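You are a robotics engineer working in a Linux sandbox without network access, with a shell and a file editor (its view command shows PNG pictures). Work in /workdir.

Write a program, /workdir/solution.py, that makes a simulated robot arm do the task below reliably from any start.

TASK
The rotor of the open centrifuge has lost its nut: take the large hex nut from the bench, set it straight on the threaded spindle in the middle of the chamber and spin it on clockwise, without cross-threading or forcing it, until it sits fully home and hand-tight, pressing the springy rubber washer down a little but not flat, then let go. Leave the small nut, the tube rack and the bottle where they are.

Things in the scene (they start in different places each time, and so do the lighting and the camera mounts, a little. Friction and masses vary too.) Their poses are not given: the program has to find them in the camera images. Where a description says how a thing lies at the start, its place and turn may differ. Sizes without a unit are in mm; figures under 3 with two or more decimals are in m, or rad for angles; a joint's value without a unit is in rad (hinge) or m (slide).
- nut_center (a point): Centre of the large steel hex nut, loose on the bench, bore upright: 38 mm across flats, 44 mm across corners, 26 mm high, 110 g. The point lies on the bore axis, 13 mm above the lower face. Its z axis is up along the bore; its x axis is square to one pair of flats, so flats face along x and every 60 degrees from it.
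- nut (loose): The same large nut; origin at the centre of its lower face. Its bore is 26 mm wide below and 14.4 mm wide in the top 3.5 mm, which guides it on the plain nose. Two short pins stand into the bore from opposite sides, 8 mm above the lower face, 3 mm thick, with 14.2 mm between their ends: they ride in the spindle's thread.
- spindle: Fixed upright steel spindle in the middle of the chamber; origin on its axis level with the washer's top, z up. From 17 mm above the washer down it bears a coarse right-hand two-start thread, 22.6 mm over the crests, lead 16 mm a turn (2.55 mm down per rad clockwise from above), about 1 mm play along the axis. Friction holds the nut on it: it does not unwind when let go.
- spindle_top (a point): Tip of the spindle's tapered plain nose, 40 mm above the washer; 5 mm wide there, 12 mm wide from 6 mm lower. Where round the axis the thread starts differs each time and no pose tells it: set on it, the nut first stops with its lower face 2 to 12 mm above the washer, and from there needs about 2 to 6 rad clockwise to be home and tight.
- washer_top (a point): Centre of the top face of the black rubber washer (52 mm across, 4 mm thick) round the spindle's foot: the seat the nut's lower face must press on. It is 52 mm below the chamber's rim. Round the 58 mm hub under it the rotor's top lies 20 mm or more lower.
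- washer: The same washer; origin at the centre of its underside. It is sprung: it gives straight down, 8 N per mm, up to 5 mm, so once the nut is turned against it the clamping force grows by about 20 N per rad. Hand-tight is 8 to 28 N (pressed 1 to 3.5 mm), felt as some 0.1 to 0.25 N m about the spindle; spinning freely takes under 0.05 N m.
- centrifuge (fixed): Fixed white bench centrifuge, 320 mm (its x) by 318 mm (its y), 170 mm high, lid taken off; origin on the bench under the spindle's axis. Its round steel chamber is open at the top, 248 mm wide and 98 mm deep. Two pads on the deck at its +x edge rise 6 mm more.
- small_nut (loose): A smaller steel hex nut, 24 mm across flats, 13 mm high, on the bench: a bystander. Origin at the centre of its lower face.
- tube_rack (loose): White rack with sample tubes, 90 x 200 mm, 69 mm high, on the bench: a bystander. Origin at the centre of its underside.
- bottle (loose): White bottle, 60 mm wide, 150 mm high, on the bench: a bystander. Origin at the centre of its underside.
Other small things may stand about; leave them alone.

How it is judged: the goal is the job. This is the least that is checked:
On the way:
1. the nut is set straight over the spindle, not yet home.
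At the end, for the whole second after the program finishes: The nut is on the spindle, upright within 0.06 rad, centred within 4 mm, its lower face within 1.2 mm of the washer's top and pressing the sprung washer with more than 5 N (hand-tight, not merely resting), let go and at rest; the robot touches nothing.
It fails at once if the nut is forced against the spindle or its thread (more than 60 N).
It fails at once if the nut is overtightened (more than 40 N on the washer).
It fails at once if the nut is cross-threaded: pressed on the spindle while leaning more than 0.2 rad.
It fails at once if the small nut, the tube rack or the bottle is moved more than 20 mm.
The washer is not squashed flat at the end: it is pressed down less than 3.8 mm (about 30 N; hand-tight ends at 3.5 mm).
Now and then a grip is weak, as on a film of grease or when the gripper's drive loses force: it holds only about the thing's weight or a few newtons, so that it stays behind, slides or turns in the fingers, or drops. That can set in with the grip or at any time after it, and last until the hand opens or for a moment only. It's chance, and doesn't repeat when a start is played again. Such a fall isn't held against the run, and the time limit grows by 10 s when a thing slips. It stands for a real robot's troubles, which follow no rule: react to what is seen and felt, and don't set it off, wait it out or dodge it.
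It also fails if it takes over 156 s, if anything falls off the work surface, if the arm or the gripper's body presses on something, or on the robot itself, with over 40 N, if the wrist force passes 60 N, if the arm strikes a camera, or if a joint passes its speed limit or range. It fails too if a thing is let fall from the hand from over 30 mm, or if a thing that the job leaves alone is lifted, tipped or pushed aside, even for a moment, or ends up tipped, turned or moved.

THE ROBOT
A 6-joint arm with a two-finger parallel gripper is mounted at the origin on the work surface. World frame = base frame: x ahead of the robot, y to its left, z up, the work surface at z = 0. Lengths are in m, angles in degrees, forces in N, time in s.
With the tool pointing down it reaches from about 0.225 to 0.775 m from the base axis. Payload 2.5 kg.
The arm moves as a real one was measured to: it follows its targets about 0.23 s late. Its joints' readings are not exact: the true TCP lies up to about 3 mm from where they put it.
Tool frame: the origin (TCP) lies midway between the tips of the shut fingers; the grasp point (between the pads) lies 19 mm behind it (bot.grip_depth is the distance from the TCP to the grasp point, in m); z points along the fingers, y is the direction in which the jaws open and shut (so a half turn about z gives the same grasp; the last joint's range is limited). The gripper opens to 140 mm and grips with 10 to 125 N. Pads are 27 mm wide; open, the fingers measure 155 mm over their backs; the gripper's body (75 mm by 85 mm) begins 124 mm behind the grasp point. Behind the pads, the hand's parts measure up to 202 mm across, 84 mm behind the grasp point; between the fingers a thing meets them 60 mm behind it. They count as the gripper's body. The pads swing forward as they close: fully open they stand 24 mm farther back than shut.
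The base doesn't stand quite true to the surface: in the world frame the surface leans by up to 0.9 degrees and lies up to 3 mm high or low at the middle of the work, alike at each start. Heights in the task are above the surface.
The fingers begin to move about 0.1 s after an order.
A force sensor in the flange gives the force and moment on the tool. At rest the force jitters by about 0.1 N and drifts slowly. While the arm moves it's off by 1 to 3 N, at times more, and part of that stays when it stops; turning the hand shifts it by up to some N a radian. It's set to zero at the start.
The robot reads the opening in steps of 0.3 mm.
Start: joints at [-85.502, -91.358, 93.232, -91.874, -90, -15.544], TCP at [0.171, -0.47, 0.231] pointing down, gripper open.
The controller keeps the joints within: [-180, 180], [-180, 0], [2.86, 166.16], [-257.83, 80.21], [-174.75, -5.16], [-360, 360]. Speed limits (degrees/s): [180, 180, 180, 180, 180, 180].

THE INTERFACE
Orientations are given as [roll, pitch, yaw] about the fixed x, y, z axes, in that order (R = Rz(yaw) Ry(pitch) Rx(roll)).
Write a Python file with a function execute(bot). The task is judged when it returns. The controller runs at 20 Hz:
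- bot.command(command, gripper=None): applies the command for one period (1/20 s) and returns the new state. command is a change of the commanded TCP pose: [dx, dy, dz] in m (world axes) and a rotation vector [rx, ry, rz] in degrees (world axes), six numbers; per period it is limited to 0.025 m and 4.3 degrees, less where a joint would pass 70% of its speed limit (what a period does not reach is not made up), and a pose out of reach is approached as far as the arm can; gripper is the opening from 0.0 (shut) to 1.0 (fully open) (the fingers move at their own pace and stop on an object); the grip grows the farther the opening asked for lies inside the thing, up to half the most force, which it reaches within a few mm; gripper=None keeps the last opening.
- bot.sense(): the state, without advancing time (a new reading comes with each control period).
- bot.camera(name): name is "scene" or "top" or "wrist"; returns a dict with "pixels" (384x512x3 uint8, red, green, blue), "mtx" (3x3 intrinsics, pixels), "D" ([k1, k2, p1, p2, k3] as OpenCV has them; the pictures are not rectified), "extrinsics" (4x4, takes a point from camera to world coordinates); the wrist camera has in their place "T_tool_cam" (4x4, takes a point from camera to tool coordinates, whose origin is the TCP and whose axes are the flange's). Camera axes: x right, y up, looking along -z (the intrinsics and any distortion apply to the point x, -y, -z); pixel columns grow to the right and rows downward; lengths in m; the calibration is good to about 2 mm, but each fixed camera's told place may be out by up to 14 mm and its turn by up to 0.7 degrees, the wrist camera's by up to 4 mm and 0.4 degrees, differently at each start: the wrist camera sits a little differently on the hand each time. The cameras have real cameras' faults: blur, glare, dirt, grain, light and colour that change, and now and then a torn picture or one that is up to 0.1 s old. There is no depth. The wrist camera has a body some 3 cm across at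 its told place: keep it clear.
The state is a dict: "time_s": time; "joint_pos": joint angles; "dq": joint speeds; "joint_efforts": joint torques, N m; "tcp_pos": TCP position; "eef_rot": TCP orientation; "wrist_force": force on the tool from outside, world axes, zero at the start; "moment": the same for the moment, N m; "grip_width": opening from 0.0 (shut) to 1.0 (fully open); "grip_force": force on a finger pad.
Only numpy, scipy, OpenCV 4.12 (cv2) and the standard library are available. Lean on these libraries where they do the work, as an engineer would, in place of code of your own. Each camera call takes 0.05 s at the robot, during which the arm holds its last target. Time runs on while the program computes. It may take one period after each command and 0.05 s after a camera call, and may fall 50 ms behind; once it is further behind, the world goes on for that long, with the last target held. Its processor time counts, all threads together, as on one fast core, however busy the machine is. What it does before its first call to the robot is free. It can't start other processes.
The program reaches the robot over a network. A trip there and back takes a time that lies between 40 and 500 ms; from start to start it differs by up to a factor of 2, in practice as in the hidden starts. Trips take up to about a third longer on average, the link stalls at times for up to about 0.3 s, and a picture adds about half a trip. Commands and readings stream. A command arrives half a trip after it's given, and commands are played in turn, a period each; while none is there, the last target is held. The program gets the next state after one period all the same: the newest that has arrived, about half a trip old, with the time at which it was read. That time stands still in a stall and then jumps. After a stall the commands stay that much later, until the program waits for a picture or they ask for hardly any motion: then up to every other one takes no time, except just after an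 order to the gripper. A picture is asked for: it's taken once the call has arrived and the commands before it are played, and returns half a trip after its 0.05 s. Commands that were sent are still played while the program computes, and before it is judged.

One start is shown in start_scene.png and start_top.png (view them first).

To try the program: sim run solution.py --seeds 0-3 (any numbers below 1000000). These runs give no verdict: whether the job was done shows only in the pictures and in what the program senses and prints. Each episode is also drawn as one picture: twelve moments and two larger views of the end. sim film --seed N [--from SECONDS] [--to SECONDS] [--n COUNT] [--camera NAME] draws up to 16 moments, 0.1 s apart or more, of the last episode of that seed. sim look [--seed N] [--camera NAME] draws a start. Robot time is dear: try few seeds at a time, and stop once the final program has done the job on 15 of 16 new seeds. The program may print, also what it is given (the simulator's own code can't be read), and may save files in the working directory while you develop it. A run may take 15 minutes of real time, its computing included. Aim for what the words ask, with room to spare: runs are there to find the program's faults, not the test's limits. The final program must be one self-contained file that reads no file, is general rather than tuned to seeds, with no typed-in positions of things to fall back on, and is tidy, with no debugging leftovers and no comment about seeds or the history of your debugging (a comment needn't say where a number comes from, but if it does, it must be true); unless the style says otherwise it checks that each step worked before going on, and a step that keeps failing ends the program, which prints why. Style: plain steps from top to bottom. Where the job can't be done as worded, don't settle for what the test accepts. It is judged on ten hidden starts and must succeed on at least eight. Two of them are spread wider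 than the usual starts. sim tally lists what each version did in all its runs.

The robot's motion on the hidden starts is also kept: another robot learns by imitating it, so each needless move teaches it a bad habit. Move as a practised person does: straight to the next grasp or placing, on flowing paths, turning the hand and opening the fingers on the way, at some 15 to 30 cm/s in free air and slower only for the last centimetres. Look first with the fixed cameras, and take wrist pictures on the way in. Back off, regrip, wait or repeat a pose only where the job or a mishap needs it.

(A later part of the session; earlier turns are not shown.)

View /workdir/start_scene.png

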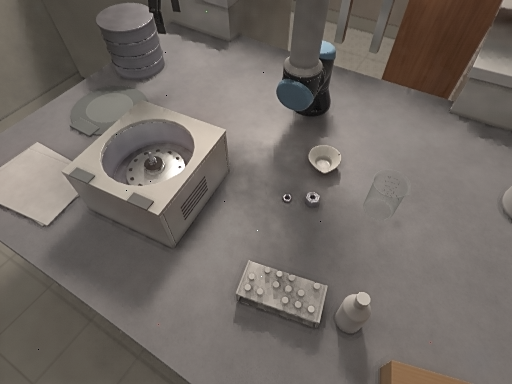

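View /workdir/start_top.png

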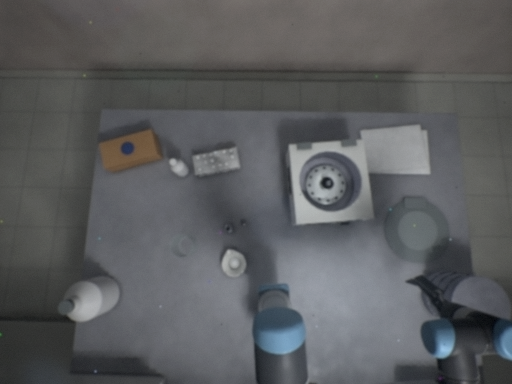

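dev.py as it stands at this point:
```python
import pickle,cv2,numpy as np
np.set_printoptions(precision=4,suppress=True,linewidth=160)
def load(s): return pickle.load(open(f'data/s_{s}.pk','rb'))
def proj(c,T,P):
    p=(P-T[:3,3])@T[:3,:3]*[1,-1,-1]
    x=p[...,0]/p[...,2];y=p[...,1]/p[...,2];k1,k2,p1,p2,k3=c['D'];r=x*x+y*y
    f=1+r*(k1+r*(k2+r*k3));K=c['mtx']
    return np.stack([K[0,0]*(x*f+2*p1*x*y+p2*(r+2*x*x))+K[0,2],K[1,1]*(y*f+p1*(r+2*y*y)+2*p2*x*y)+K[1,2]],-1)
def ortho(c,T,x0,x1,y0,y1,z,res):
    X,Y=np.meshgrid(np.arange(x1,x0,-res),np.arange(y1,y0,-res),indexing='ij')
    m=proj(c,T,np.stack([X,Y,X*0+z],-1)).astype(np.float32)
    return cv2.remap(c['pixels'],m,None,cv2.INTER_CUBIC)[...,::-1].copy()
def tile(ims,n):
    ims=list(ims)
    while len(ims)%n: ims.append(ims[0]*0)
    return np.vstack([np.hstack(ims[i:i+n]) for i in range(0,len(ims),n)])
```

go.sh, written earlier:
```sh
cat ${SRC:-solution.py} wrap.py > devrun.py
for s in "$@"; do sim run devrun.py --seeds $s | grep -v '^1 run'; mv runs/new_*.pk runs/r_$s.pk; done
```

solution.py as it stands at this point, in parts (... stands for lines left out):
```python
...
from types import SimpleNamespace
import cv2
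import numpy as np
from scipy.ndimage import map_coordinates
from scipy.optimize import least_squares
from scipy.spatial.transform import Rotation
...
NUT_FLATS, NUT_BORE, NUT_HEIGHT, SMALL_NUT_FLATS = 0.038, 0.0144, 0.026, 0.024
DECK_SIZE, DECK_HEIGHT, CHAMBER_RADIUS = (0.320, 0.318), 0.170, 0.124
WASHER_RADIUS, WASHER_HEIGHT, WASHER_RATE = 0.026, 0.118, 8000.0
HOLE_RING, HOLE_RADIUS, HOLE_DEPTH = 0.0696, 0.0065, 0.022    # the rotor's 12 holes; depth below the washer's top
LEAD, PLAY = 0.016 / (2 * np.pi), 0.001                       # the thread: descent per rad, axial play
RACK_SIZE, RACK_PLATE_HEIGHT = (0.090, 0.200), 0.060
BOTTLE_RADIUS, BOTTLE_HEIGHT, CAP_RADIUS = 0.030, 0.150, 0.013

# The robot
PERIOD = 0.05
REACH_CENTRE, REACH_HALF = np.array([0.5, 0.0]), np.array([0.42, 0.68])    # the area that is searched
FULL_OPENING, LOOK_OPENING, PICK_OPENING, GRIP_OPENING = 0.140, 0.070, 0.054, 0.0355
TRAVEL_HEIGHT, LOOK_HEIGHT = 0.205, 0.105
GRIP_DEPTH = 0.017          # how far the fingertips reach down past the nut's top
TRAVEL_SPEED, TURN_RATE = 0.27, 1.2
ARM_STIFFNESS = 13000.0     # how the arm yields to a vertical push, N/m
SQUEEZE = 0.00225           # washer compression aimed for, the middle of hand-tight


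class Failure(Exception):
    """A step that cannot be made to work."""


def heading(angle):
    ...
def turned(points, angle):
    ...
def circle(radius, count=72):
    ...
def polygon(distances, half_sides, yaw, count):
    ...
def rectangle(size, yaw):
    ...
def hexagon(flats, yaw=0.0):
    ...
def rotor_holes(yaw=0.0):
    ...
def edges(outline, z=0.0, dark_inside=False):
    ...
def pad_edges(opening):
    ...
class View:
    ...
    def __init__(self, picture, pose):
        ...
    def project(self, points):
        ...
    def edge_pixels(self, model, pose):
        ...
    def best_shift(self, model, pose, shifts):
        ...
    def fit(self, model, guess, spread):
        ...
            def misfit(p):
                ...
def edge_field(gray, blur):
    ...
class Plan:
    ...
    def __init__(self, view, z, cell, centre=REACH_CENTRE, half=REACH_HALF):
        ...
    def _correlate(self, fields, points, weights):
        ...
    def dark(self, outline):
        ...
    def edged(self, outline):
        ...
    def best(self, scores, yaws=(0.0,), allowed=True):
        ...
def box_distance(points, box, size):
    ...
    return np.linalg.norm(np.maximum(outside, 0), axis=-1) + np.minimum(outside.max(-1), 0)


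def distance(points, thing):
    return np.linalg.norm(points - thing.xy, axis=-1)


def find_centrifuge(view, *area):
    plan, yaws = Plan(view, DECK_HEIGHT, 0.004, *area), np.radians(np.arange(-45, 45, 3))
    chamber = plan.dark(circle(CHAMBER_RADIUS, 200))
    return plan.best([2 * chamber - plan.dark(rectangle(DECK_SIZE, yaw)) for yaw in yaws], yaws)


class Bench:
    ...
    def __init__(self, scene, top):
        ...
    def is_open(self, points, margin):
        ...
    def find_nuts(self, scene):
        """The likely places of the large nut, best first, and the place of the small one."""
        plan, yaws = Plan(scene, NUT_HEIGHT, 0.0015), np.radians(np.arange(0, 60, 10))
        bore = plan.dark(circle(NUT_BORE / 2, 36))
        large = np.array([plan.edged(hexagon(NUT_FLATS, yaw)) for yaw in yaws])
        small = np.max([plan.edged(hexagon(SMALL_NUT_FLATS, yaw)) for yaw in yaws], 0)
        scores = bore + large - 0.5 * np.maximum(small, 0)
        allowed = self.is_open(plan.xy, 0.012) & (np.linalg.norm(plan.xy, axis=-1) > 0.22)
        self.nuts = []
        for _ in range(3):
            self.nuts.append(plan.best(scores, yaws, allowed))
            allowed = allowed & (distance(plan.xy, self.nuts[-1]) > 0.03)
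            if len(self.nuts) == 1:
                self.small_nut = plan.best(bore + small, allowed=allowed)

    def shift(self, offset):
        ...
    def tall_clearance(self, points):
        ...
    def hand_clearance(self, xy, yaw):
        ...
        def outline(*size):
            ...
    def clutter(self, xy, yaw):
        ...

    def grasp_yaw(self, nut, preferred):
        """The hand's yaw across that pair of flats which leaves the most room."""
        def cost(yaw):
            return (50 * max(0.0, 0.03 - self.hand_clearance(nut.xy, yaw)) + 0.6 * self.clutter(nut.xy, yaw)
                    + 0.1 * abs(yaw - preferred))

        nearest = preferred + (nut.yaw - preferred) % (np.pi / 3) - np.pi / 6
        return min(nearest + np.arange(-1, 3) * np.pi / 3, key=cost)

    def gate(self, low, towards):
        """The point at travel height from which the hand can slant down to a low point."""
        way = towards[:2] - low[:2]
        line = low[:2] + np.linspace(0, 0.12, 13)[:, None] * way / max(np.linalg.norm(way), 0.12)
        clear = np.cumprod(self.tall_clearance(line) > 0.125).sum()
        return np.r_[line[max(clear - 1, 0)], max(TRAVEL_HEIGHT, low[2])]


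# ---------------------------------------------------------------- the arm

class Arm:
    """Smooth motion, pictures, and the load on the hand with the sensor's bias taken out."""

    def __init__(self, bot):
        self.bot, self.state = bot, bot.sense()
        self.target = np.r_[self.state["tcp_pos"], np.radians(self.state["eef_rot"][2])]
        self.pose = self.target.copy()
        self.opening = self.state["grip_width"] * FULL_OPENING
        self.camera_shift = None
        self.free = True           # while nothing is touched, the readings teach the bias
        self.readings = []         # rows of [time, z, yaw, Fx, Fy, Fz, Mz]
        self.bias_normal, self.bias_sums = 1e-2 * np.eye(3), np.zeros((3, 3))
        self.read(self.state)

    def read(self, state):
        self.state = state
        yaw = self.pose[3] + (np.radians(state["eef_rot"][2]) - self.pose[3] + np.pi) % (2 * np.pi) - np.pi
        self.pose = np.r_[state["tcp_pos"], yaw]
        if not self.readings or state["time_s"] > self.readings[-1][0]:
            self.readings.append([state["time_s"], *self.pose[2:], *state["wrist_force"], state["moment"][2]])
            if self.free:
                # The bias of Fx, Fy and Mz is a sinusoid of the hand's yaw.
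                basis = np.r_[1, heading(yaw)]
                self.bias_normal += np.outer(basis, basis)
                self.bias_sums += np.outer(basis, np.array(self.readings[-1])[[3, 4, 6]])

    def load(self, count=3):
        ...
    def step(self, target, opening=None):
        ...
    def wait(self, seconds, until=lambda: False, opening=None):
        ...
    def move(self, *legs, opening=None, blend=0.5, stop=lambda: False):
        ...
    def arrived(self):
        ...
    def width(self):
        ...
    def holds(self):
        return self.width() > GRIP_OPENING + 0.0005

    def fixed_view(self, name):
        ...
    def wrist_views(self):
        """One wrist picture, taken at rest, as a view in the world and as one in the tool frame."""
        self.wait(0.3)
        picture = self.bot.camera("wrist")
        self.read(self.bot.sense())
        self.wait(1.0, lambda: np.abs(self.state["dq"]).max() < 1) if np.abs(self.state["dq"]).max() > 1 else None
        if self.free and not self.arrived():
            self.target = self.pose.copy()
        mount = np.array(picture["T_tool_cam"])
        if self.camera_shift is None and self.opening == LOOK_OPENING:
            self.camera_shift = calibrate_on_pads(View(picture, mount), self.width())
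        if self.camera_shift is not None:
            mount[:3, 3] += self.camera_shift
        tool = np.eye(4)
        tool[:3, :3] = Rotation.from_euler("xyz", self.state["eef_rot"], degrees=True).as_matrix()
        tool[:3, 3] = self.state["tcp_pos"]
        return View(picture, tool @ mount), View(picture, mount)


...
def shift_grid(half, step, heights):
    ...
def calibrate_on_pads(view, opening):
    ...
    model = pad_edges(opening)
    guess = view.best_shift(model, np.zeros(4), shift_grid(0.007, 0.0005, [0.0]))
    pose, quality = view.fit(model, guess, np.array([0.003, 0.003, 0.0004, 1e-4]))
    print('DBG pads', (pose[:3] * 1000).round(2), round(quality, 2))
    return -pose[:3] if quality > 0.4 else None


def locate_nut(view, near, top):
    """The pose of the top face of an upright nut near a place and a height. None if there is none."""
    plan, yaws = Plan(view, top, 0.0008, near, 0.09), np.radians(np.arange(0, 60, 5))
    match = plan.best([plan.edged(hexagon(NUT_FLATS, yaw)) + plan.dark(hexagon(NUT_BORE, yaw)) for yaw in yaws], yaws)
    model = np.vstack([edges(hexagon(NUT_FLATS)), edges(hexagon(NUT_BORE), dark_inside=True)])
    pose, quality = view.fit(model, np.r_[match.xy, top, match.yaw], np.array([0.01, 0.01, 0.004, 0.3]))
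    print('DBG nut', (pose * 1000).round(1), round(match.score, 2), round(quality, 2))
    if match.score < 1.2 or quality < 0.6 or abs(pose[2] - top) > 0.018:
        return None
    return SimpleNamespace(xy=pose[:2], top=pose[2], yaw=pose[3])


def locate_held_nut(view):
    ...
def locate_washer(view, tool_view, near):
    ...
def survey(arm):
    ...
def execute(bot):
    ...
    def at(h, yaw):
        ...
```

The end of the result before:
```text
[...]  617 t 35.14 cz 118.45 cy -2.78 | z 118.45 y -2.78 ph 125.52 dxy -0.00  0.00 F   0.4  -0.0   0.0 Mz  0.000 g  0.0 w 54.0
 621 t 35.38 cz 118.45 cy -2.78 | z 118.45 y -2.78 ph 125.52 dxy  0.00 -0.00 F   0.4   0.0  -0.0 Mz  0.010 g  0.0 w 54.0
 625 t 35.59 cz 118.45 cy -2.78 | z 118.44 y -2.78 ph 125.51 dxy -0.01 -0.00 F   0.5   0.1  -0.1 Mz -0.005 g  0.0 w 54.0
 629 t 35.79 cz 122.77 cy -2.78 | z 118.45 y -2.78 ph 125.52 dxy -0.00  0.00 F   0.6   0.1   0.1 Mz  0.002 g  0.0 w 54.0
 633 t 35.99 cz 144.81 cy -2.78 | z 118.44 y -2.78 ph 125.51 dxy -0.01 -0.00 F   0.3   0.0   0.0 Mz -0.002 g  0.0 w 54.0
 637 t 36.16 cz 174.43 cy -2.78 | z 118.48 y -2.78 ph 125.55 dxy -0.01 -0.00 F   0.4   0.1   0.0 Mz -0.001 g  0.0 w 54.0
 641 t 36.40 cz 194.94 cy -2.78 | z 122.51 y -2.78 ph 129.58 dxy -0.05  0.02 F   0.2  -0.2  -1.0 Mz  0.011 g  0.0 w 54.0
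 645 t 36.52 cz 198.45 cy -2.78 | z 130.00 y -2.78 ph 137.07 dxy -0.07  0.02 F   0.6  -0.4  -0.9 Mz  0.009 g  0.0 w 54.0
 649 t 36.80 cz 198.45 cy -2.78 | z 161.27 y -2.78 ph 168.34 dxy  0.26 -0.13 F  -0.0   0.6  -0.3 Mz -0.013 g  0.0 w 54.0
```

```bash
cd /workdir; python3 -c "
from dev import *
log,p=pickle.load(open('runs/r_3.pk','rb'))
cv2.imwrite('a.png',tile([cv2.resize(x[1]['pixels'][130:290,140:320,::-1],None,fx=5,fy=5,interpolation=cv2.INTER_CUBIC) for x in p[3:5]],2))"
```

View /workdir/a.png

View /workdir/pics/film_33_3.png

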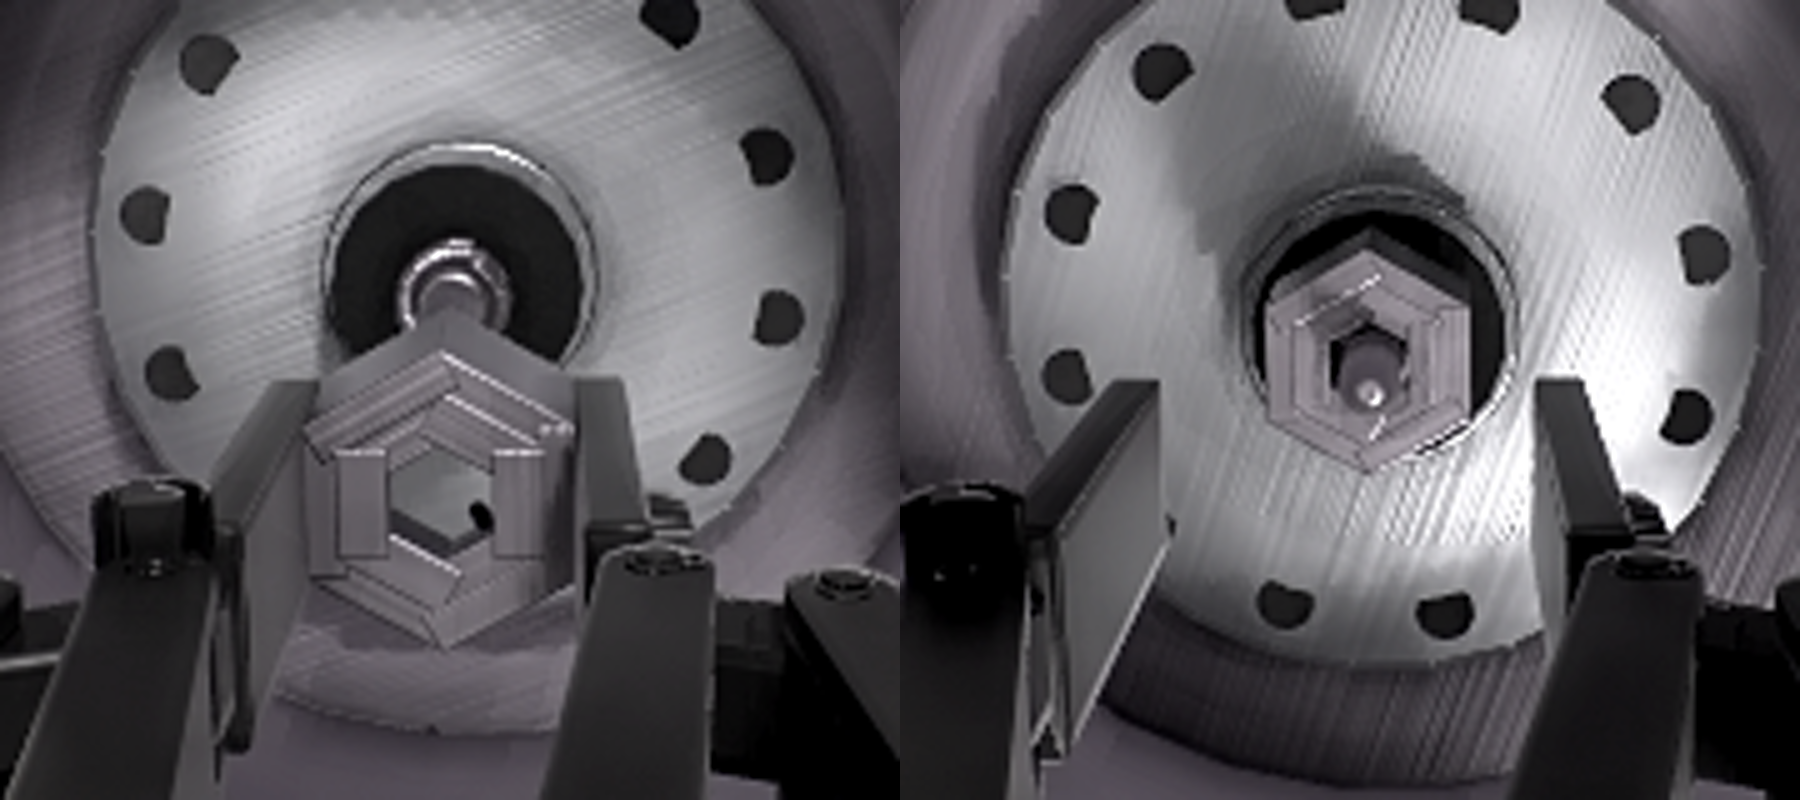

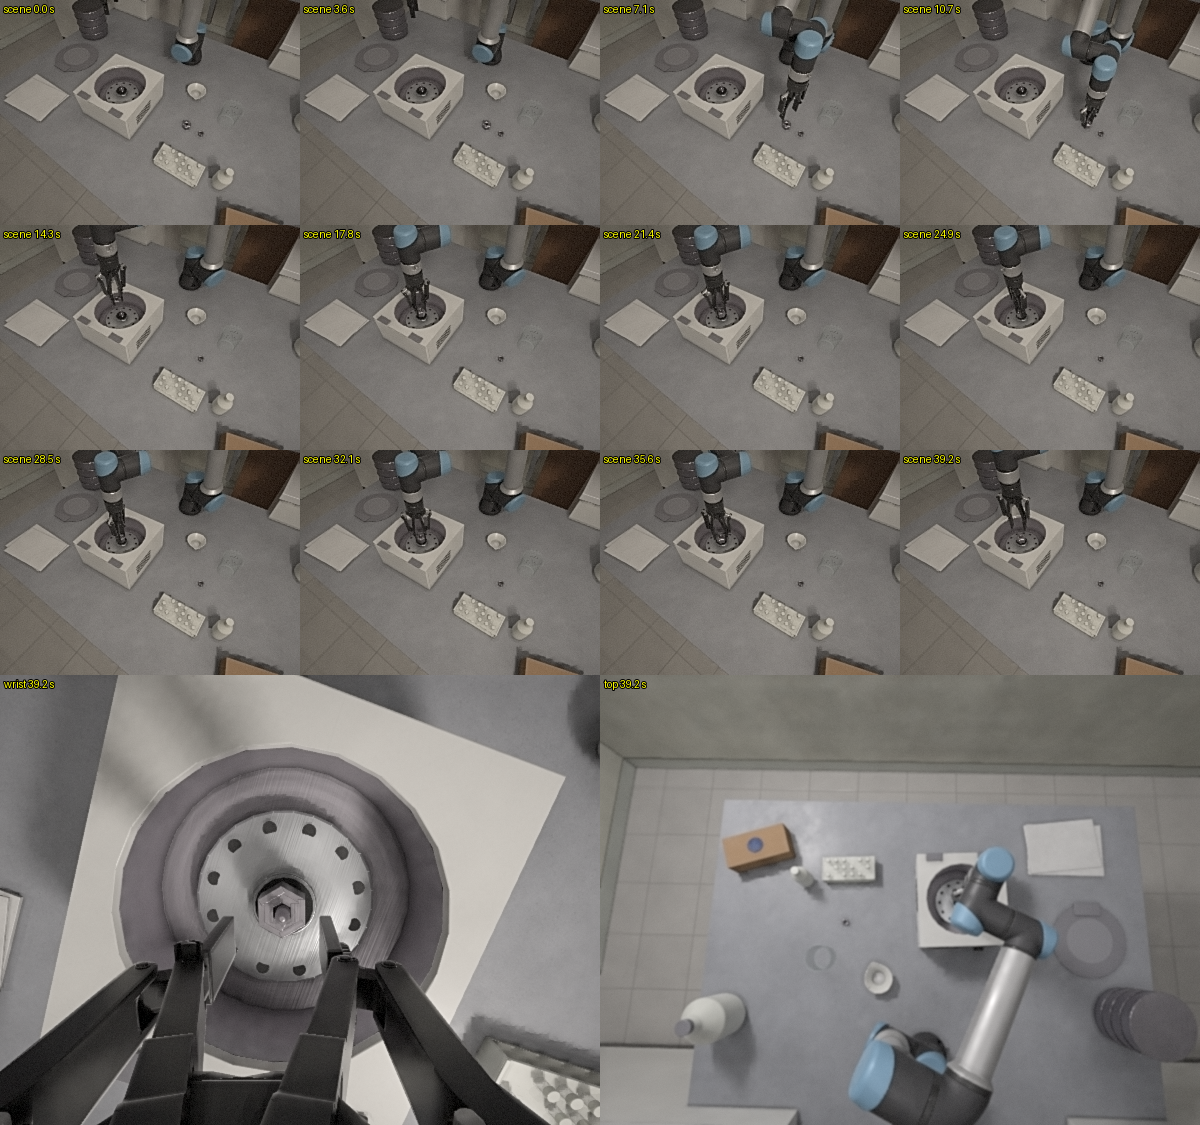

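```bash
cd /workdir; python3 - <<'E'
s=open('solution.py').read()
s=s[:s.index('def locate_nut(')]
s=s.replace("0.140, 0.070, 0.054, 0.0355","0.140, 0.070, 0.054, 0.036")
s=s.replace("TRAVEL_HEIGHT, LOOK_HEIGHT = 0.205, 0.105","TRAVEL_HEIGHT, SEARCH_HEIGHT, LOOK_GAP = 0.205, 0.29, 0.08")
s=s.replace("""SQUEEZE = 0.00225           # washer compression aimed for, the middle of hand-tight
""","""START_YAW = 0.3             # from this yaw or more, the last joint has over a full turn to go clockwise

# The screwing
CREEP_SPEED, FLOAT = 0.0025, 0.00025    # down onto the thread; then the pins ride this far above its flank
SQUEEZE = 0.00225                       # washer compression aimed for, the middle of hand-tight
TORQUE_LOW, TORQUE_AIM, TORQUE_HIGH, TORQUE_RATE = 0.11, 0.155, 0.21, 0.16    # N m, and N m per rad
HOME_BAND = (-0.007, 0.002)             # where the cameras' height of a tight nut may lie
ATTEMPTS = 4
""")
s=s.replace("""        self.camera_shift = None
        self.free = True           # while nothing is touched, the readings teach the bias
        self.readings = []         # rows of [time, z, yaw, Fx, Fy, Fz, Mz]
        self.bias_normal, self.bias_sums = 1e-2 * np.eye(3), np.zeros((3, 3))
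""","""        self.camera_shift = None
        self.readings = []         # rows of [time, z, yaw, Fx, Fy, Fz, Mz]
        self.force_zero = np.zeros(3)
        self.force_bias, self.torque_bias = Sinusoid(), Sinusoid()
        self.touching = self.twisting = False    # while these are off, the readings teach the biases
""")
a=s.index("            if self.free:\n"); b=s.index("    def step(")
s=s[:a]+'''            if not self.touching:
                self.force_bias.learn(np.array([1, np.exp(1j * yaw), 0]), complex(*state["wrist_force"][:2]))
            if not self.twisting:
                self.torque_bias.learn(np.r_[1, heading(yaw)], state["moment"][2])

    def load(self, count=3):
        """The means of the last readings: height, yaw, sideways force, upward force and torque about z."""
        _, z, yaw, fx, fy, fz, mz = np.mean(self.readings[-count:], 0)
        side = complex(fx, fy) - self.force_bias.at(np.array([1, np.exp(1j * yaw), 0]))
        force = np.array([side.real, side.imag, fz]) - self.force_zero
        return SimpleNamespace(z=z, yaw=yaw, side=force[:2], up=force[2],
                               torque=mz - self.torque_bias.at(np.r_[1, heading(yaw)]).real)

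    def tare(self):
        load = self.load(6)
        self.force_zero += [*load.side, load.up]

'''+s[b:]
s=s.replace('''class Arm:
''','''class Sinusoid:
    """A running least-squares fit. The sensor's bias is a sinusoid of the hand's yaw."""

    def __init__(self):
        self.normal, self.sums = 1e-2 * np.eye(3, dtype=complex), np.zeros(3, complex)

    def learn(self, basis, value):
        self.normal += np.outer(basis.conj(), basis)
        self.sums += basis.conj() * value

    def at(self, basis):
        return basis @ np.linalg.solve(self.normal, self.sums)


class Arm:
''')
s=s.replace("return self.width() > GRIP_OPENING + 0.0005\n","""return self.width() > GRIP_OPENING + 0.0004

    def grips_firmly(self):
        return self.holds() and self.width() < NUT_FLATS + 0.0006 and self.state["grip_force"] > 12
""")
a=s.index("        self.wait(1.0, lambda: np.abs"); b=s.index("        mount = np.array")
s=s[:a]+'''        if np.abs(self.state["dq"]).max() > 1:
            self.wait(1.0, lambda: np.abs(self.state["dq"]).max() < 1)
        if not self.touching and not self.arrived():
            self.target = self.pose.copy()
'''+s[b:]
s=s.replace('''        nearest = preferred + (nut.yaw - preferred) % (np.pi / 3) - np.pi / 6
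        return min(nearest + np.arange(-1, 3) * np.pi / 3, key=cost)
''','''        def cost_in_chamber(yaw):
            return abs(np.dot(heading(yaw + np.pi / 2), nut.xy - self.spindle))

        yaws = square_yaw(nut, preferred) + np.array([0, -1, 1]) * np.pi / 3
        if nut.top < 0.05:
            return min(yaws, key=cost)
        return min(yaws, key=cost_in_chamber) if nut.top < DECK_HEIGHT else yaws[0]

    def lookout(self, xy, top, yaw):
        """Where the hand stands for a close look at a nut: a little short of it, and off anything tall."""
        height = max(top + LOOK_GAP, TRAVEL_HEIGHT if top > 0.05 else 0)
        for reach in np.arange(0, 0.15, 0.005):
            places = xy - 0.01 * heading(yaw) + circle(reach, 24)[0]
            gaps = self.tall_clearance(places)
            if gaps.max() > 0.085 or height >= TRAVEL_HEIGHT:
                break
        return np.r_[places[gaps.argmax()], height, yaw]
''')
s=s.replace('''def find_centrifuge(''','''def square_yaw(nut, near):
    """The nearest yaw at which the jaws are square to two flats of a nut."""
    return near + (nut.yaw - near) % (np.pi / 3) - np.pi / 6


def find_centrifuge(''')
s=s.replace('''            self.nuts.append(plan.best(scores, yaws, allowed))
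''','''            self.nuts.append(plan.best(scores, yaws, allowed))
            self.nuts[-1].top = NUT_HEIGHT
''')
s+='''def locate_nut(view, near, top, reach=0.1):
    """The top face of an upright nut near a place and a height. None if there is none."""
    plan, yaws = Plan(view, top, max(0.0008, reach / 200), near, reach), np.radians(np.arange(0, 60, 6))
    match = plan.best([plan.edged(hexagon(NUT_FLATS, yaw)) + plan.dark(hexagon(NUT_BORE, yaw)) for yaw in yaws], yaws)
    model = np.vstack([edges(hexagon(NUT_FLATS)), edges(hexagon(NUT_BORE), dark_inside=True)])
    pose, quality = view.fit(model, np.r_[match.xy, top, match.yaw], np.array([0.01, 0.01, 0.004, 0.3]))
    print('DBG nut', (pose * 1000).round(1), round(match.score, 2), round(quality, 2))
    if match.score < 1.2 or quality < 0.6 or abs(pose[2] - top) > 0.018:
        return None
    return SimpleNamespace(xy=pose[:2], top=pose[2], yaw=pose[3])


def locate_nut_on_spindle(view, washer):
    """The top face of a nut that sits on the spindle. None if there is none."""
    matches, yaws = [], np.radians(np.arange(0, 60, 4))
    for top in washer[2] + NUT_HEIGHT + np.arange(-0.004, 0.0161, 0.002):
        plan = Plan(view, top, 0.0006, washer, 0.035)
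        matches.append(plan.best([plan.edged(hexagon(NUT_FLATS, yaw)) for yaw in yaws], yaws,
                                 np.linalg.norm(plan.xy - washer[:2], axis=-1) < 0.002))
        matches[-1].top = top
    match = max(matches, key=lambda m: m.score)
    pose, quality = view.fit(edges(hexagon(NUT_FLATS)), np.r_[match.xy, match.top, match.yaw],
                             np.array([0.001, 0.001, 0.002, 0.1]))
    print('DBG onspindle', (pose * 1000).round(1), ((pose[:3] - washer) * 1000).round(1), round(match.score, 2), round(quality, 2))
    return SimpleNamespace(xy=pose[:2], top=pose[2], yaw=pose[3]) if match.score > 0.25 and quality > 0.45 else None


def locate_held_nut(view):
    """The centre of the held nut's lower face in the tool frame. None if it does not sit square."""
    points, normals = outline = hexagon(NUT_FLATS, np.pi / 2)
    front = normals[:, 0] > 0.4
    model = np.vstack([edges(outline), edges(hexagon(NUT_BORE, np.pi / 2)),
                       edges((points[front], normals[front]), NUT_HEIGHT)])
    gripped = np.array([0, 0, -GRIP_DEPTH, 0])
    slid = view.best_shift(model, gripped, np.arange(-0.004, 0.0141, 0.0005)[:, None] * [0, 0, 1])
    pose, quality = view.fit(model, slid if slid[2] - gripped[2] > 0.004 else gripped,
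                             np.array([0.0003, 0.0003, 0.0003, 0.01]))
    print('DBG held', (slid * 1000).round(1), (pose * 1000).round(1), round(quality, 2))
    return pose[:3] + [0, 0, NUT_HEIGHT] if quality > 0.4 else None


def locate_washer(view, tool_view, near):
    """The centre of the washer's top, from its rim and the rotor's holes. None if they are not seen."""
    plan, yaws = Plan(view, WASHER_HEIGHT - HOLE_DEPTH, 0.001, near, 0.14), np.radians(np.arange(0, 30, 2.5))
    match = plan.best([plan.dark(rotor_holes(yaw)) for yaw in yaws], yaws)
    model = np.vstack([edges(rotor_holes(), -HOLE_DEPTH, True), edges(circle(WASHER_RADIUS, 36), 0.0, True)])
    pose = np.r_[match.xy, WASHER_HEIGHT, match.yaw]
    hand = tool_view.project(np.array([[0.024, 0, 0.008], [0.014, 0.035, 0], [0.018, 0.1, -0.07], [-0.06, 0.1, -0.07],
                                       [-0.06, -0.1, -0.07], [0.018, -0.1, -0.07], [0.014, -0.035, 0]]))
    model = model[[cv2.pointPolygonTest(hand.astype(np.float32), tuple(p), False) < 0
                   for p in view.edge_pixels(model, pose)[0]]]
    if match.score < 0.3 or len(model) < 40:
        return None
    pose, quality = view.fit(model, pose, np.array([0.01, 0.01, 0.01, 0.1]))
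    print('DBG washer', (pose * 1000).round(1), ((pose[:2] - near) * 1000).round(), round(match.score, 2), round(quality, 2), len(model))
    return pose[:3] if quality > 0.55 else None


# ---------------------------------------------------------------- the nut on the spindle

def beyond(value, band):
    """The part of a number or a vector that lies outside a dead band."""
    size = np.linalg.norm(value)
    return value * max(0.0, size - band) / max(size, 1e-9)


class Seat:
    """Places the held nut on the spindle's axis. Heights are of its lower face above the washer."""

    def __init__(self, washer, held):
        self.washer, self.axis = washer, washer[:2].copy()
        self.offset = held[:2] * [1, -1]    # from the TCP to the nut at yaw 0
        self.home_z = washer[2] + held[2]

    def pose(self, height, yaw):
        return np.r_[self.axis - turned(self.offset, yaw), self.home_z + height, yaw]

    def give_way(self, load):
        """Yield to a sideways push, which comes from an error in the axis or in the offset."""
        step = np.clip(beyond(load.side, 1.5), -10, 10) * 6e-5 * PERIOD
        self.axis += step
        self.offset -= turned(step, -load.yaw)


# ---------------------------------------------------------------- the steps

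def survey(arm):
    for _ in range(ATTEMPTS):
        bench = Bench(arm.fixed_view("scene"), arm.fixed_view("top"))
        if bench.seen:
            return bench
    raise Failure("the fixed cameras do not show the centrifuge")


def reach(arm, bench, goal):
    """Move the empty hand to a pose, over whatever is tall on the way, opening the fingers."""
    here, legs = arm.target, []
    line = np.linspace(here[:2], goal[:2], 30)
    if here[2] < 0.09 or (here[2] < TRAVEL_HEIGHT and bench.tall_clearance(here[:2]) < 0):
        here = np.r_[here[:2], 0.09 if here[2] < 0.09 else TRAVEL_HEIGHT, here[3]]
        legs.append((here, 0.15))
    if np.linalg.norm(line[-1] - line[0]) > 0.04 and bench.tall_clearance(line).min() < 0.125:
        if here[2] < TRAVEL_HEIGHT:
            legs.append((np.r_[bench.gate(here, goal), here[3]], 0.2))
        legs.append((np.r_[bench.gate(goal, here), goal[3]], TRAVEL_SPEED))
    arm.move(*legs, (goal, 0.2), opening=LOOK_OPENING, blend=0.7)
    arm.touching = arm.twisting = False


def look_closely(arm, bench, guess, yaw):
    """Go over a place where the nut may be, and find it exactly."""
    reach(arm, bench, bench.lookout(guess.xy, guess.top, yaw))
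    for _ in range(2):
        nut = locate_nut(arm.wrist_views()[0], guess.xy, guess.top)
        if nut:
            return nut
    return None


def find_nut(arm, bench):
    """Find the nut where the scene camera shows it, or else from high up."""
    guess = bench.nuts[0]
    nut = look_closely(arm, bench, guess, bench.grasp_yaw(guess, START_YAW))
    if nut and distance(nut.xy, guess) < 0.035:
        bench.shift(nut.xy - guess.xy)
    return nut or search(arm, bench, [candidate.xy for candidate in bench.nuts])


def find_lost_nut(arm, bench, lost_at):
    """Find the nut after it has stayed behind or dropped."""
    if bench.tall_clearance(lost_at) > 0:
        nut = look_closely(arm, bench, SimpleNamespace(xy=lost_at, top=NUT_HEIGHT), arm.target[3])
        if nut:
            return nut
    return search(arm, bench, [lost_at])


def search(arm, bench, places):
    """Look from high up for an upright nut on the bench, the deck or the rotor."""
    def all_places():
        yield from places
        bench.find_nuts(arm.fixed_view("scene"))
        yield from [candidate.xy for candidate in bench.nuts[:2]]

    for place in all_places():
        reach(arm, bench, np.r_[place * np.clip(0.7 / np.linalg.norm(place), 0, 1), SEARCH_HEIGHT, arm.target[3]])
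        view = arm.wrist_views()[0]
        for level, near, extent in ((0.0, place, 0.3), (DECK_HEIGHT, bench.spindle, 0.22),
                                    (WASHER_HEIGHT - HOLE_DEPTH, bench.spindle, 0.11)):
            guess = locate_nut(view, near, level + NUT_HEIGHT, extent)
            nut = guess and look_closely(arm, bench, guess, bench.grasp_yaw(guess, arm.target[3]))
            if nut:
                return nut
    raise Failure("the large nut is nowhere to be seen standing upright")


def close_on_nut(arm):
    """Close the fingers. True if they hold the nut by two flats."""
    arm.touching = arm.twisting = True
    arm.wait(2.0, arm.grips_firmly, GRIP_OPENING)
    return arm.grips_firmly()


def open_fingers(arm, opening):
    if not arm.wait(2.0, lambda: arm.width() > opening - 0.002, opening):
        raise Failure("the fingers do not open")


def pick(arm, bench, nut):
    yaw = bench.grasp_yaw(nut, arm.target[3])
    print('DBG pick', round(arm.target[3], 2), round(yaw, 2), bench.hand_clearance(nut.xy, yaw).round(3))
    arm.tare()
    arm.move((np.r_[nut.xy, nut.top + 0.055, yaw], 0.15), (np.r_[nut.xy, nut.top + 0.005, yaw], 0.17),
             (np.r_[nut.xy, nut.top - GRIP_DEPTH, yaw], 0.07), opening=PICK_OPENING, blend=0.4)
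    arm.wait(0.15)
    if close_on_nut(arm) and arm.load().up < 10:
        return True
    open_fingers(arm, PICK_OPENING)
    return False


def carry(arm, bench):
    """Lift the nut and take it over the spindle. Returns None, or the place where it was lost."""
    low, yaw = arm.target, max(arm.target[3], START_YAW)
    over = np.r_[bench.spindle - 0.01 * heading(yaw), TRAVEL_HEIGHT, yaw]
    lifted = np.r_[low[:2], max(low[2] + 0.03, 0.095 if low[2] < 0.05 else TRAVEL_HEIGHT), low[3]]
    if not arm.move((lifted, 0.2), (np.r_[bench.gate(lifted, over), low[3]], 0.22), (over, TRAVEL_SPEED),
                    blend=0.7, stop=lambda: not arm.holds()):
        return arm.pose[:2]
    arm.touching = arm.twisting = False
    return None


def look_at_spindle(arm, bench):
    """Find the washer and the nut in the hand in one picture. None if the nut is gone."""
    for _ in range(ATTEMPTS):
        view, tool_view = arm.wrist_views()
        if not arm.holds():
            return None
        washer, held = locate_washer(view, tool_view, bench.spindle), locate_held_nut(tool_view)
        if washer is not None and held is not None:
            return Seat(washer, held)
    raise Failure("the spindle is not seen" if washer is None else "the nut does not sit square in the fingers")


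def set_on_thread(arm, seat, height):
    """Lower the nut from a height until it rests on the thread. False if it does not."""
    yaw = arm.target[3]
    if arm.target[2] > seat.home_z + 0.03:
        arm.tare()
        arm.move((seat.pose(0.05, yaw), 0.12), (seat.pose(0.03, yaw), 0.07), (seat.pose(height, yaw), 0.03),
                 blend=0.3, stop=lambda: not arm.holds())
    arm.touching = arm.twisting = True
    for _ in range(ATTEMPTS):
        load = arm.load(2)
        # A rub on the nose pushes sideways as much as up; the thread pushes mostly up.
        while load.up - 1.1 * np.linalg.norm(load.side) < 1.7 and load.up < 10 and load.torque < 0.07:
            if height < -0.004 or not arm.holds():
                return False
            height -= CREEP_SPEED * PERIOD
            seat.give_way(load)
            arm.step(seat.pose(height, yaw))
            load = arm.load(2)
        height = load.z + 8e-5 * load.up - seat.home_z + FLOAT
        arm.step(seat.pose(height, yaw))
        peak = arm.load(4)
        for _ in range(30):
            arm.step(arm.target)
            peak = max(peak, arm.load(4), key=lambda l: l.up)
            if arm.load().up < 0.5 * peak.up:
                break
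        print('DBG contact', round(height * 1000, 2), 'peak', round(peak.up, 1), peak.side.round(1), round(peak.torque, 3))
        # On the flank the push turns the nut clockwise. On the thread's blunt start it turns it back:
        # then the pins are turned off that start, and go down to the flank below.
        if height < 0.015 and (peak.torque < 0.015 or height < 0.005):
            return True
        yaw += 0.5
        arm.move((seat.pose(height, yaw), 0.03), blend=0.2)
    raise Failure("the nut does not go down onto the thread")


def spin_home(arm, seat, gently):
    """Turn the nut down the thread until it is hand-tight. False if the grip or the last joint gives out."""
    yaw = arm.target[3]
    last_yaw = arm.pose[3] - np.radians(355 - arm.state["joint_pos"][5])
    phase = arm.target[2] - seat.home_z - LEAD * yaw    # height = phase + LEAD * yaw
    tight_yaw, lift, rate = None, 0.0, 0.0
    for tick in range(round(25 / PERIOD)):
        load = arm.load(4)
        if not arm.grips_firmly() or load.yaw < last_yaw + 0.02:
            return False
        running = load.z - seat.home_z > 0.0025
        arm.twisting = not running or abs(load.up) > 3 or abs(load.torque) > 0.05 or gently

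        # Until the pins cross the thread's play, the hand feels the washer's whole force.
        if tight_yaw is None and not running and load.up > 5 and load.torque > 0.015 and tick > 8:
            washer_top = load.z - seat.home_z + load.up / (0.88 * WASHER_RATE)
            tight_yaw = (washer_top - SQUEEZE - (phase + PLAY - FLOAT)) / LEAD
            print('DBG onset', round(washer_top * 1000, 2), round(load.up, 1), round(load.torque, 3), load.side.round(1))

        # The goal is reckoned from the yaw at which the load was read, so late readings cause no overshoot.
        least, aim, most = load.yaw - (np.array([TORQUE_LOW, TORQUE_AIM, TORQUE_HIGH]) - load.torque) / TORQUE_RATE
        goal = aim if tight_yaw is None else np.clip(tight_yaw, most, least)
        if goal > load.yaw - 0.06 and abs(load.yaw - yaw) < 0.04:
            print('DBG tight', round((load.z - seat.home_z) * 1000, 2), round(load.up, 1), round(load.torque, 3), load.side.round(1), tight_yaw and round(load.yaw - tight_yaw, 2), ((seat.axis - seat.washer[:2]) * 1000).round(1), (seat.offset * 1000).round(1))
            return True

        top_rate = 0.25 if gently and tick < 25 else 1.1 if phase + LEAD * yaw > 0.001 else 0.65
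        rate += np.clip(min(top_rate, 4 * max(0.0, yaw - max(goal, last_yaw))) - rate, -0.25, 0.12)
        yaw -= rate * PERIOD
        if tight_yaw is not None:
            lift = min(lift + 0.0008 * PERIOD, PLAY - FLOAT)    # hand the washer's force over to the thread
        elif (running or load.up < 0) and tick > 8:
            phase += beyond(load.up, 2.0) / ARM_STIFFNESS * 0.7 * PERIOD
        seat.give_way(load)
        arm.step(seat.pose(phase + lift + LEAD * yaw, yaw))
    raise Failure("the nut does not come tight")


def let_go(arm):
    """Open the fingers. Returns the torque that they let go of, which no bias disturbs."""
    before = arm.load(4).torque
    open_fingers(arm, PICK_OPENING)
    arm.wait(0.2)
    print('DBG let go', round(before - arm.load(4).torque, 3), round(arm.load(4).torque, 3))
    return before - arm.load(4).torque


def regrip(arm, washer):
    """Take a new hold of the nut where it sits on the spindle. None if it is not there."""
    for _ in range(ATTEMPTS):
        open_fingers(arm, PICK_OPENING)
        nut = locate_nut_on_spindle(arm.wrist_views()[0], washer)
        nut = nut or locate_nut_on_spindle(arm.wrist_views()[0], washer)
        if nut is None:
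            return None
        turn_left = np.radians(355 - arm.state["joint_pos"][5])
        turn_needed = (nut.top - NUT_HEIGHT - washer[2] + 0.007) / LEAD + np.pi / 6
        yaw = square_yaw(nut, arm.target[3] + max(0.0, turn_needed - turn_left))
        z = max(nut.top - GRIP_DEPTH, washer[2] + 0.006)
        arm.move((np.r_[nut.xy, max(arm.target[2], z), yaw], 0.05), (np.r_[nut.xy, z, yaw], 0.06), blend=0.3)
        arm.wait(1.5, arm.arrived)
        arm.tare()
        if close_on_nut(arm):
            return Seat(np.r_[nut.xy, washer[2]], np.array([0, 0, z - nut.top + NUT_HEIGHT]))
    raise Failure("the fingers get no firm hold of the nut on the spindle")


def bring_nut_to_thread(arm, bench):
    """Fetch the nut and set it on the thread. Returns its seat, and whether it was gripped anew there."""
    nut = find_nut(arm, bench)
    for _ in range(ATTEMPTS):
        lost_at = carry(arm, bench) if pick(arm, bench, nut) else nut.xy
        seat = look_at_spindle(arm, bench) if lost_at is None else None
        if seat and set_on_thread(arm, seat, 0.015):
            return seat, False
        seat = seat and regrip(arm, seat.washer)
        if seat:
            return seat, True
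        print("The nut is not in the fingers: looking for it.")
        nut = find_lost_nut(arm, bench, bench.spindle if lost_at is None else lost_at)
    raise Failure("the nut keeps slipping from the fingers")


def tighten(arm, seat, regripped):
    """Spin the nut on until it is home and hand-tight, and let go."""
    for _ in range(ATTEMPTS):
        tight = spin_home(arm, seat, regripped)
        height = arm.pose[2] - seat.home_z
        if tight and height > HOME_BAND[1]:
            print("The nut binds before it is home: turning it back.")
            height, yaw = arm.target[2] - seat.home_z + 0.6 * LEAD, arm.target[3] + 0.6
            arm.move((seat.pose(height, yaw), 0.03), blend=0.2)
            arm.wait(1.0)
            if set_on_thread(arm, seat, height):
                continue
        elif tight and let_go(arm) > 0.08:
            return
        print("The nut is not tight yet: taking a new hold.")
        seat, regripped = regrip(arm, seat.washer), True
        if seat is None:
            raise Failure("the nut is not seen on the spindle")
    raise Failure("the nut does not come home and tight")


def execute(bot):
    arm = Arm(bot)
    try:
        bench = survey(arm)
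        seat, regripped = bring_nut_to_thread(arm, bench)
        tighten(arm, seat, regripped)
        arm.move((np.r_[arm.target[:2], TRAVEL_HEIGHT, arm.target[3]], 0.18))
        arm.wait(0.3)
        print("The nut is home and hand-tight.")
    except Failure as reason:
        print(f"Stopped: {reason}.")
'''
s=s.replace("HOME_BAND = (-0.007, 0.002)             # where the cameras' height of a tight nut may lie","HOME_HEIGHT = 0.002                     # by the camera's measure, a nut that is home lies lower than this").replace("HOME_BAND[1]","HOME_HEIGHT")
open('solution.py','w').write(s)
E
bash go.sh 0 1 2 4
```

```text
seed 0: ran (32.08 s, 1.7 s of it while the program computed)
  peaks (forces smoothed over 0.04 s; joint_speed as a share of its limit): {'wrist_N': 13.4, 'joint_speed': 0.34}
  printed:
    DBG pads [-2.32  2.07 -1.87] 0.9
    DBG nut [639.2 290.9  23.6 481.4] 1.83 0.99
    DBG pick 0.0 -0.04 0.039
    DBG washer [ 576.6 -165.   111.5  224.9] [1. 1.] 0.69 0.98 104
    DBG held [  0.   0. -12.   0.] [  0.2  -0.4 -11.   -3.9] 0.72
    DBG contact 13.26 peak 8.5 [-1.1  0.6] 0.078
    DBG contact 8.27 peak 14.2 [-2.5  1.8] -0.029
    DBG onset 3.23 5.5 0.031 [-0.5  2.3]
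    DBG tight 1.24 6.6 0.124 [2.2 2.9] 0.04 [0.  0.1] [0.3 0.4]
    DBG let go 0.14 -0.016
    The nut is home and hand-tight.
seed 0 drawn, picture: /workdir/pics/film_34_0.png
seed 1: ran (30.69 s, 1.74 s of it while the program computed)
  peaks (forces smoothed over 0.04 s; joint_speed as a share of its limit): {'wrist_N': 13.26, 'joint_speed': 0.34}
  printed:
    DBG pads [-1.89 -1.78  0.28] 1.0
    DBG nut [458.9 265.2  20.1 168.7] 1.94 0.94
    DBG pick -0.35 -0.35 0.078
    DBG washer [ 645.2 -132.6  115.3  261.7] [  1. -17.] 0.73 0.95 99
    DBG held [  0.   0. -16.   0.] [  1.6  -0.1 -20.4  -3.1] 0.74
    DBG contact 13.53 peak 12.5 [-1.3  1. ] -0.027
    DBG onset 3.36 6.2 0.044 [0.8 2.5]
    DBG tight 1.37 6.1 0.13 [0.9 0.9] 0.03 [0.  0.1] [1.5 0.1]
    DBG let go 0.137 -0.007
    The nut is home and hand-tight.
seed 1 drawn, picture: /workdir/pics/film_35_1.png
seed 2: ran (32.94 s, 1.77 s of it while the program computed)
  peaks (forces smoothed over 0.04 s; joint_speed as a share of its limit): {'wrist_N': 17.67, 'joint_speed': 0.34}
  printed:
    DBG pads [-3.14  1.63  1.74] 0.95
    DBG nut [487.5 353.8  22.1 359.4] 1.89 0.97
    DBG pick 0.87 0.88 0.078
    DBG washer [ 420.6 -279.7  111.8  262.6] [-13. -24.] 0.7 1.0 84
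    DBG held [  0.    0.  -18.5   0. ] [ -0.4   0.2 -17.2  -3.4] 0.62
    DBG contact 9.99 peak 17.2 [-1.8  3. ] -0.026
    DBG onset 1.51 5.2 0.051 [-0.2  2.1]
    DBG tight -0.46 8.7 0.111 [-0.4  1. ] 0.03 [-0.   0.2] [-0.4 -0.1]
    DBG let go 0.116 -0.005
    The nut is home and hand-tight.
seed 2 drawn, picture: /workdir/pics/film_36_2.png
seed 4: ran (29.12 s, 1.72 s of it while the program computed)
  peaks (forces smoothed over 0.04 s; joint_speed as a share of its limit): {'wrist_N': 10.53, 'joint_speed': 0.34}
  printed:
    DBG pads [0.75 1.07 2.16] 0.8
    DBG nut [471.6 294.6  18.4 516.4] 1.88 0.98
    DBG pick 1.05 1.04 0.046
    DBG washer [ 496.6 -179.5  111.2  262.6] [13. -2.] 0.76 0.97 113
    DBG held [  0.   0. -21.   0.] [ -0.2  -0.  -20.8  -6.5] 0.8
    DBG contact 9.56 peak 10.9 [-1.6  0.4] -0.033
    DBG onset 3.54 7.4 0.043 [-1.3  2.7]
    DBG tight 1.31 7.5 0.118 [-2.2  1.4] -0.16 [-0.1  0.1] [-0.1  0.2]
    DBG let go 0.136 -0.018
    The nut is home and hand-tight.
seed 4 drawn, picture: /workdir/pics/film_37_4.png
```

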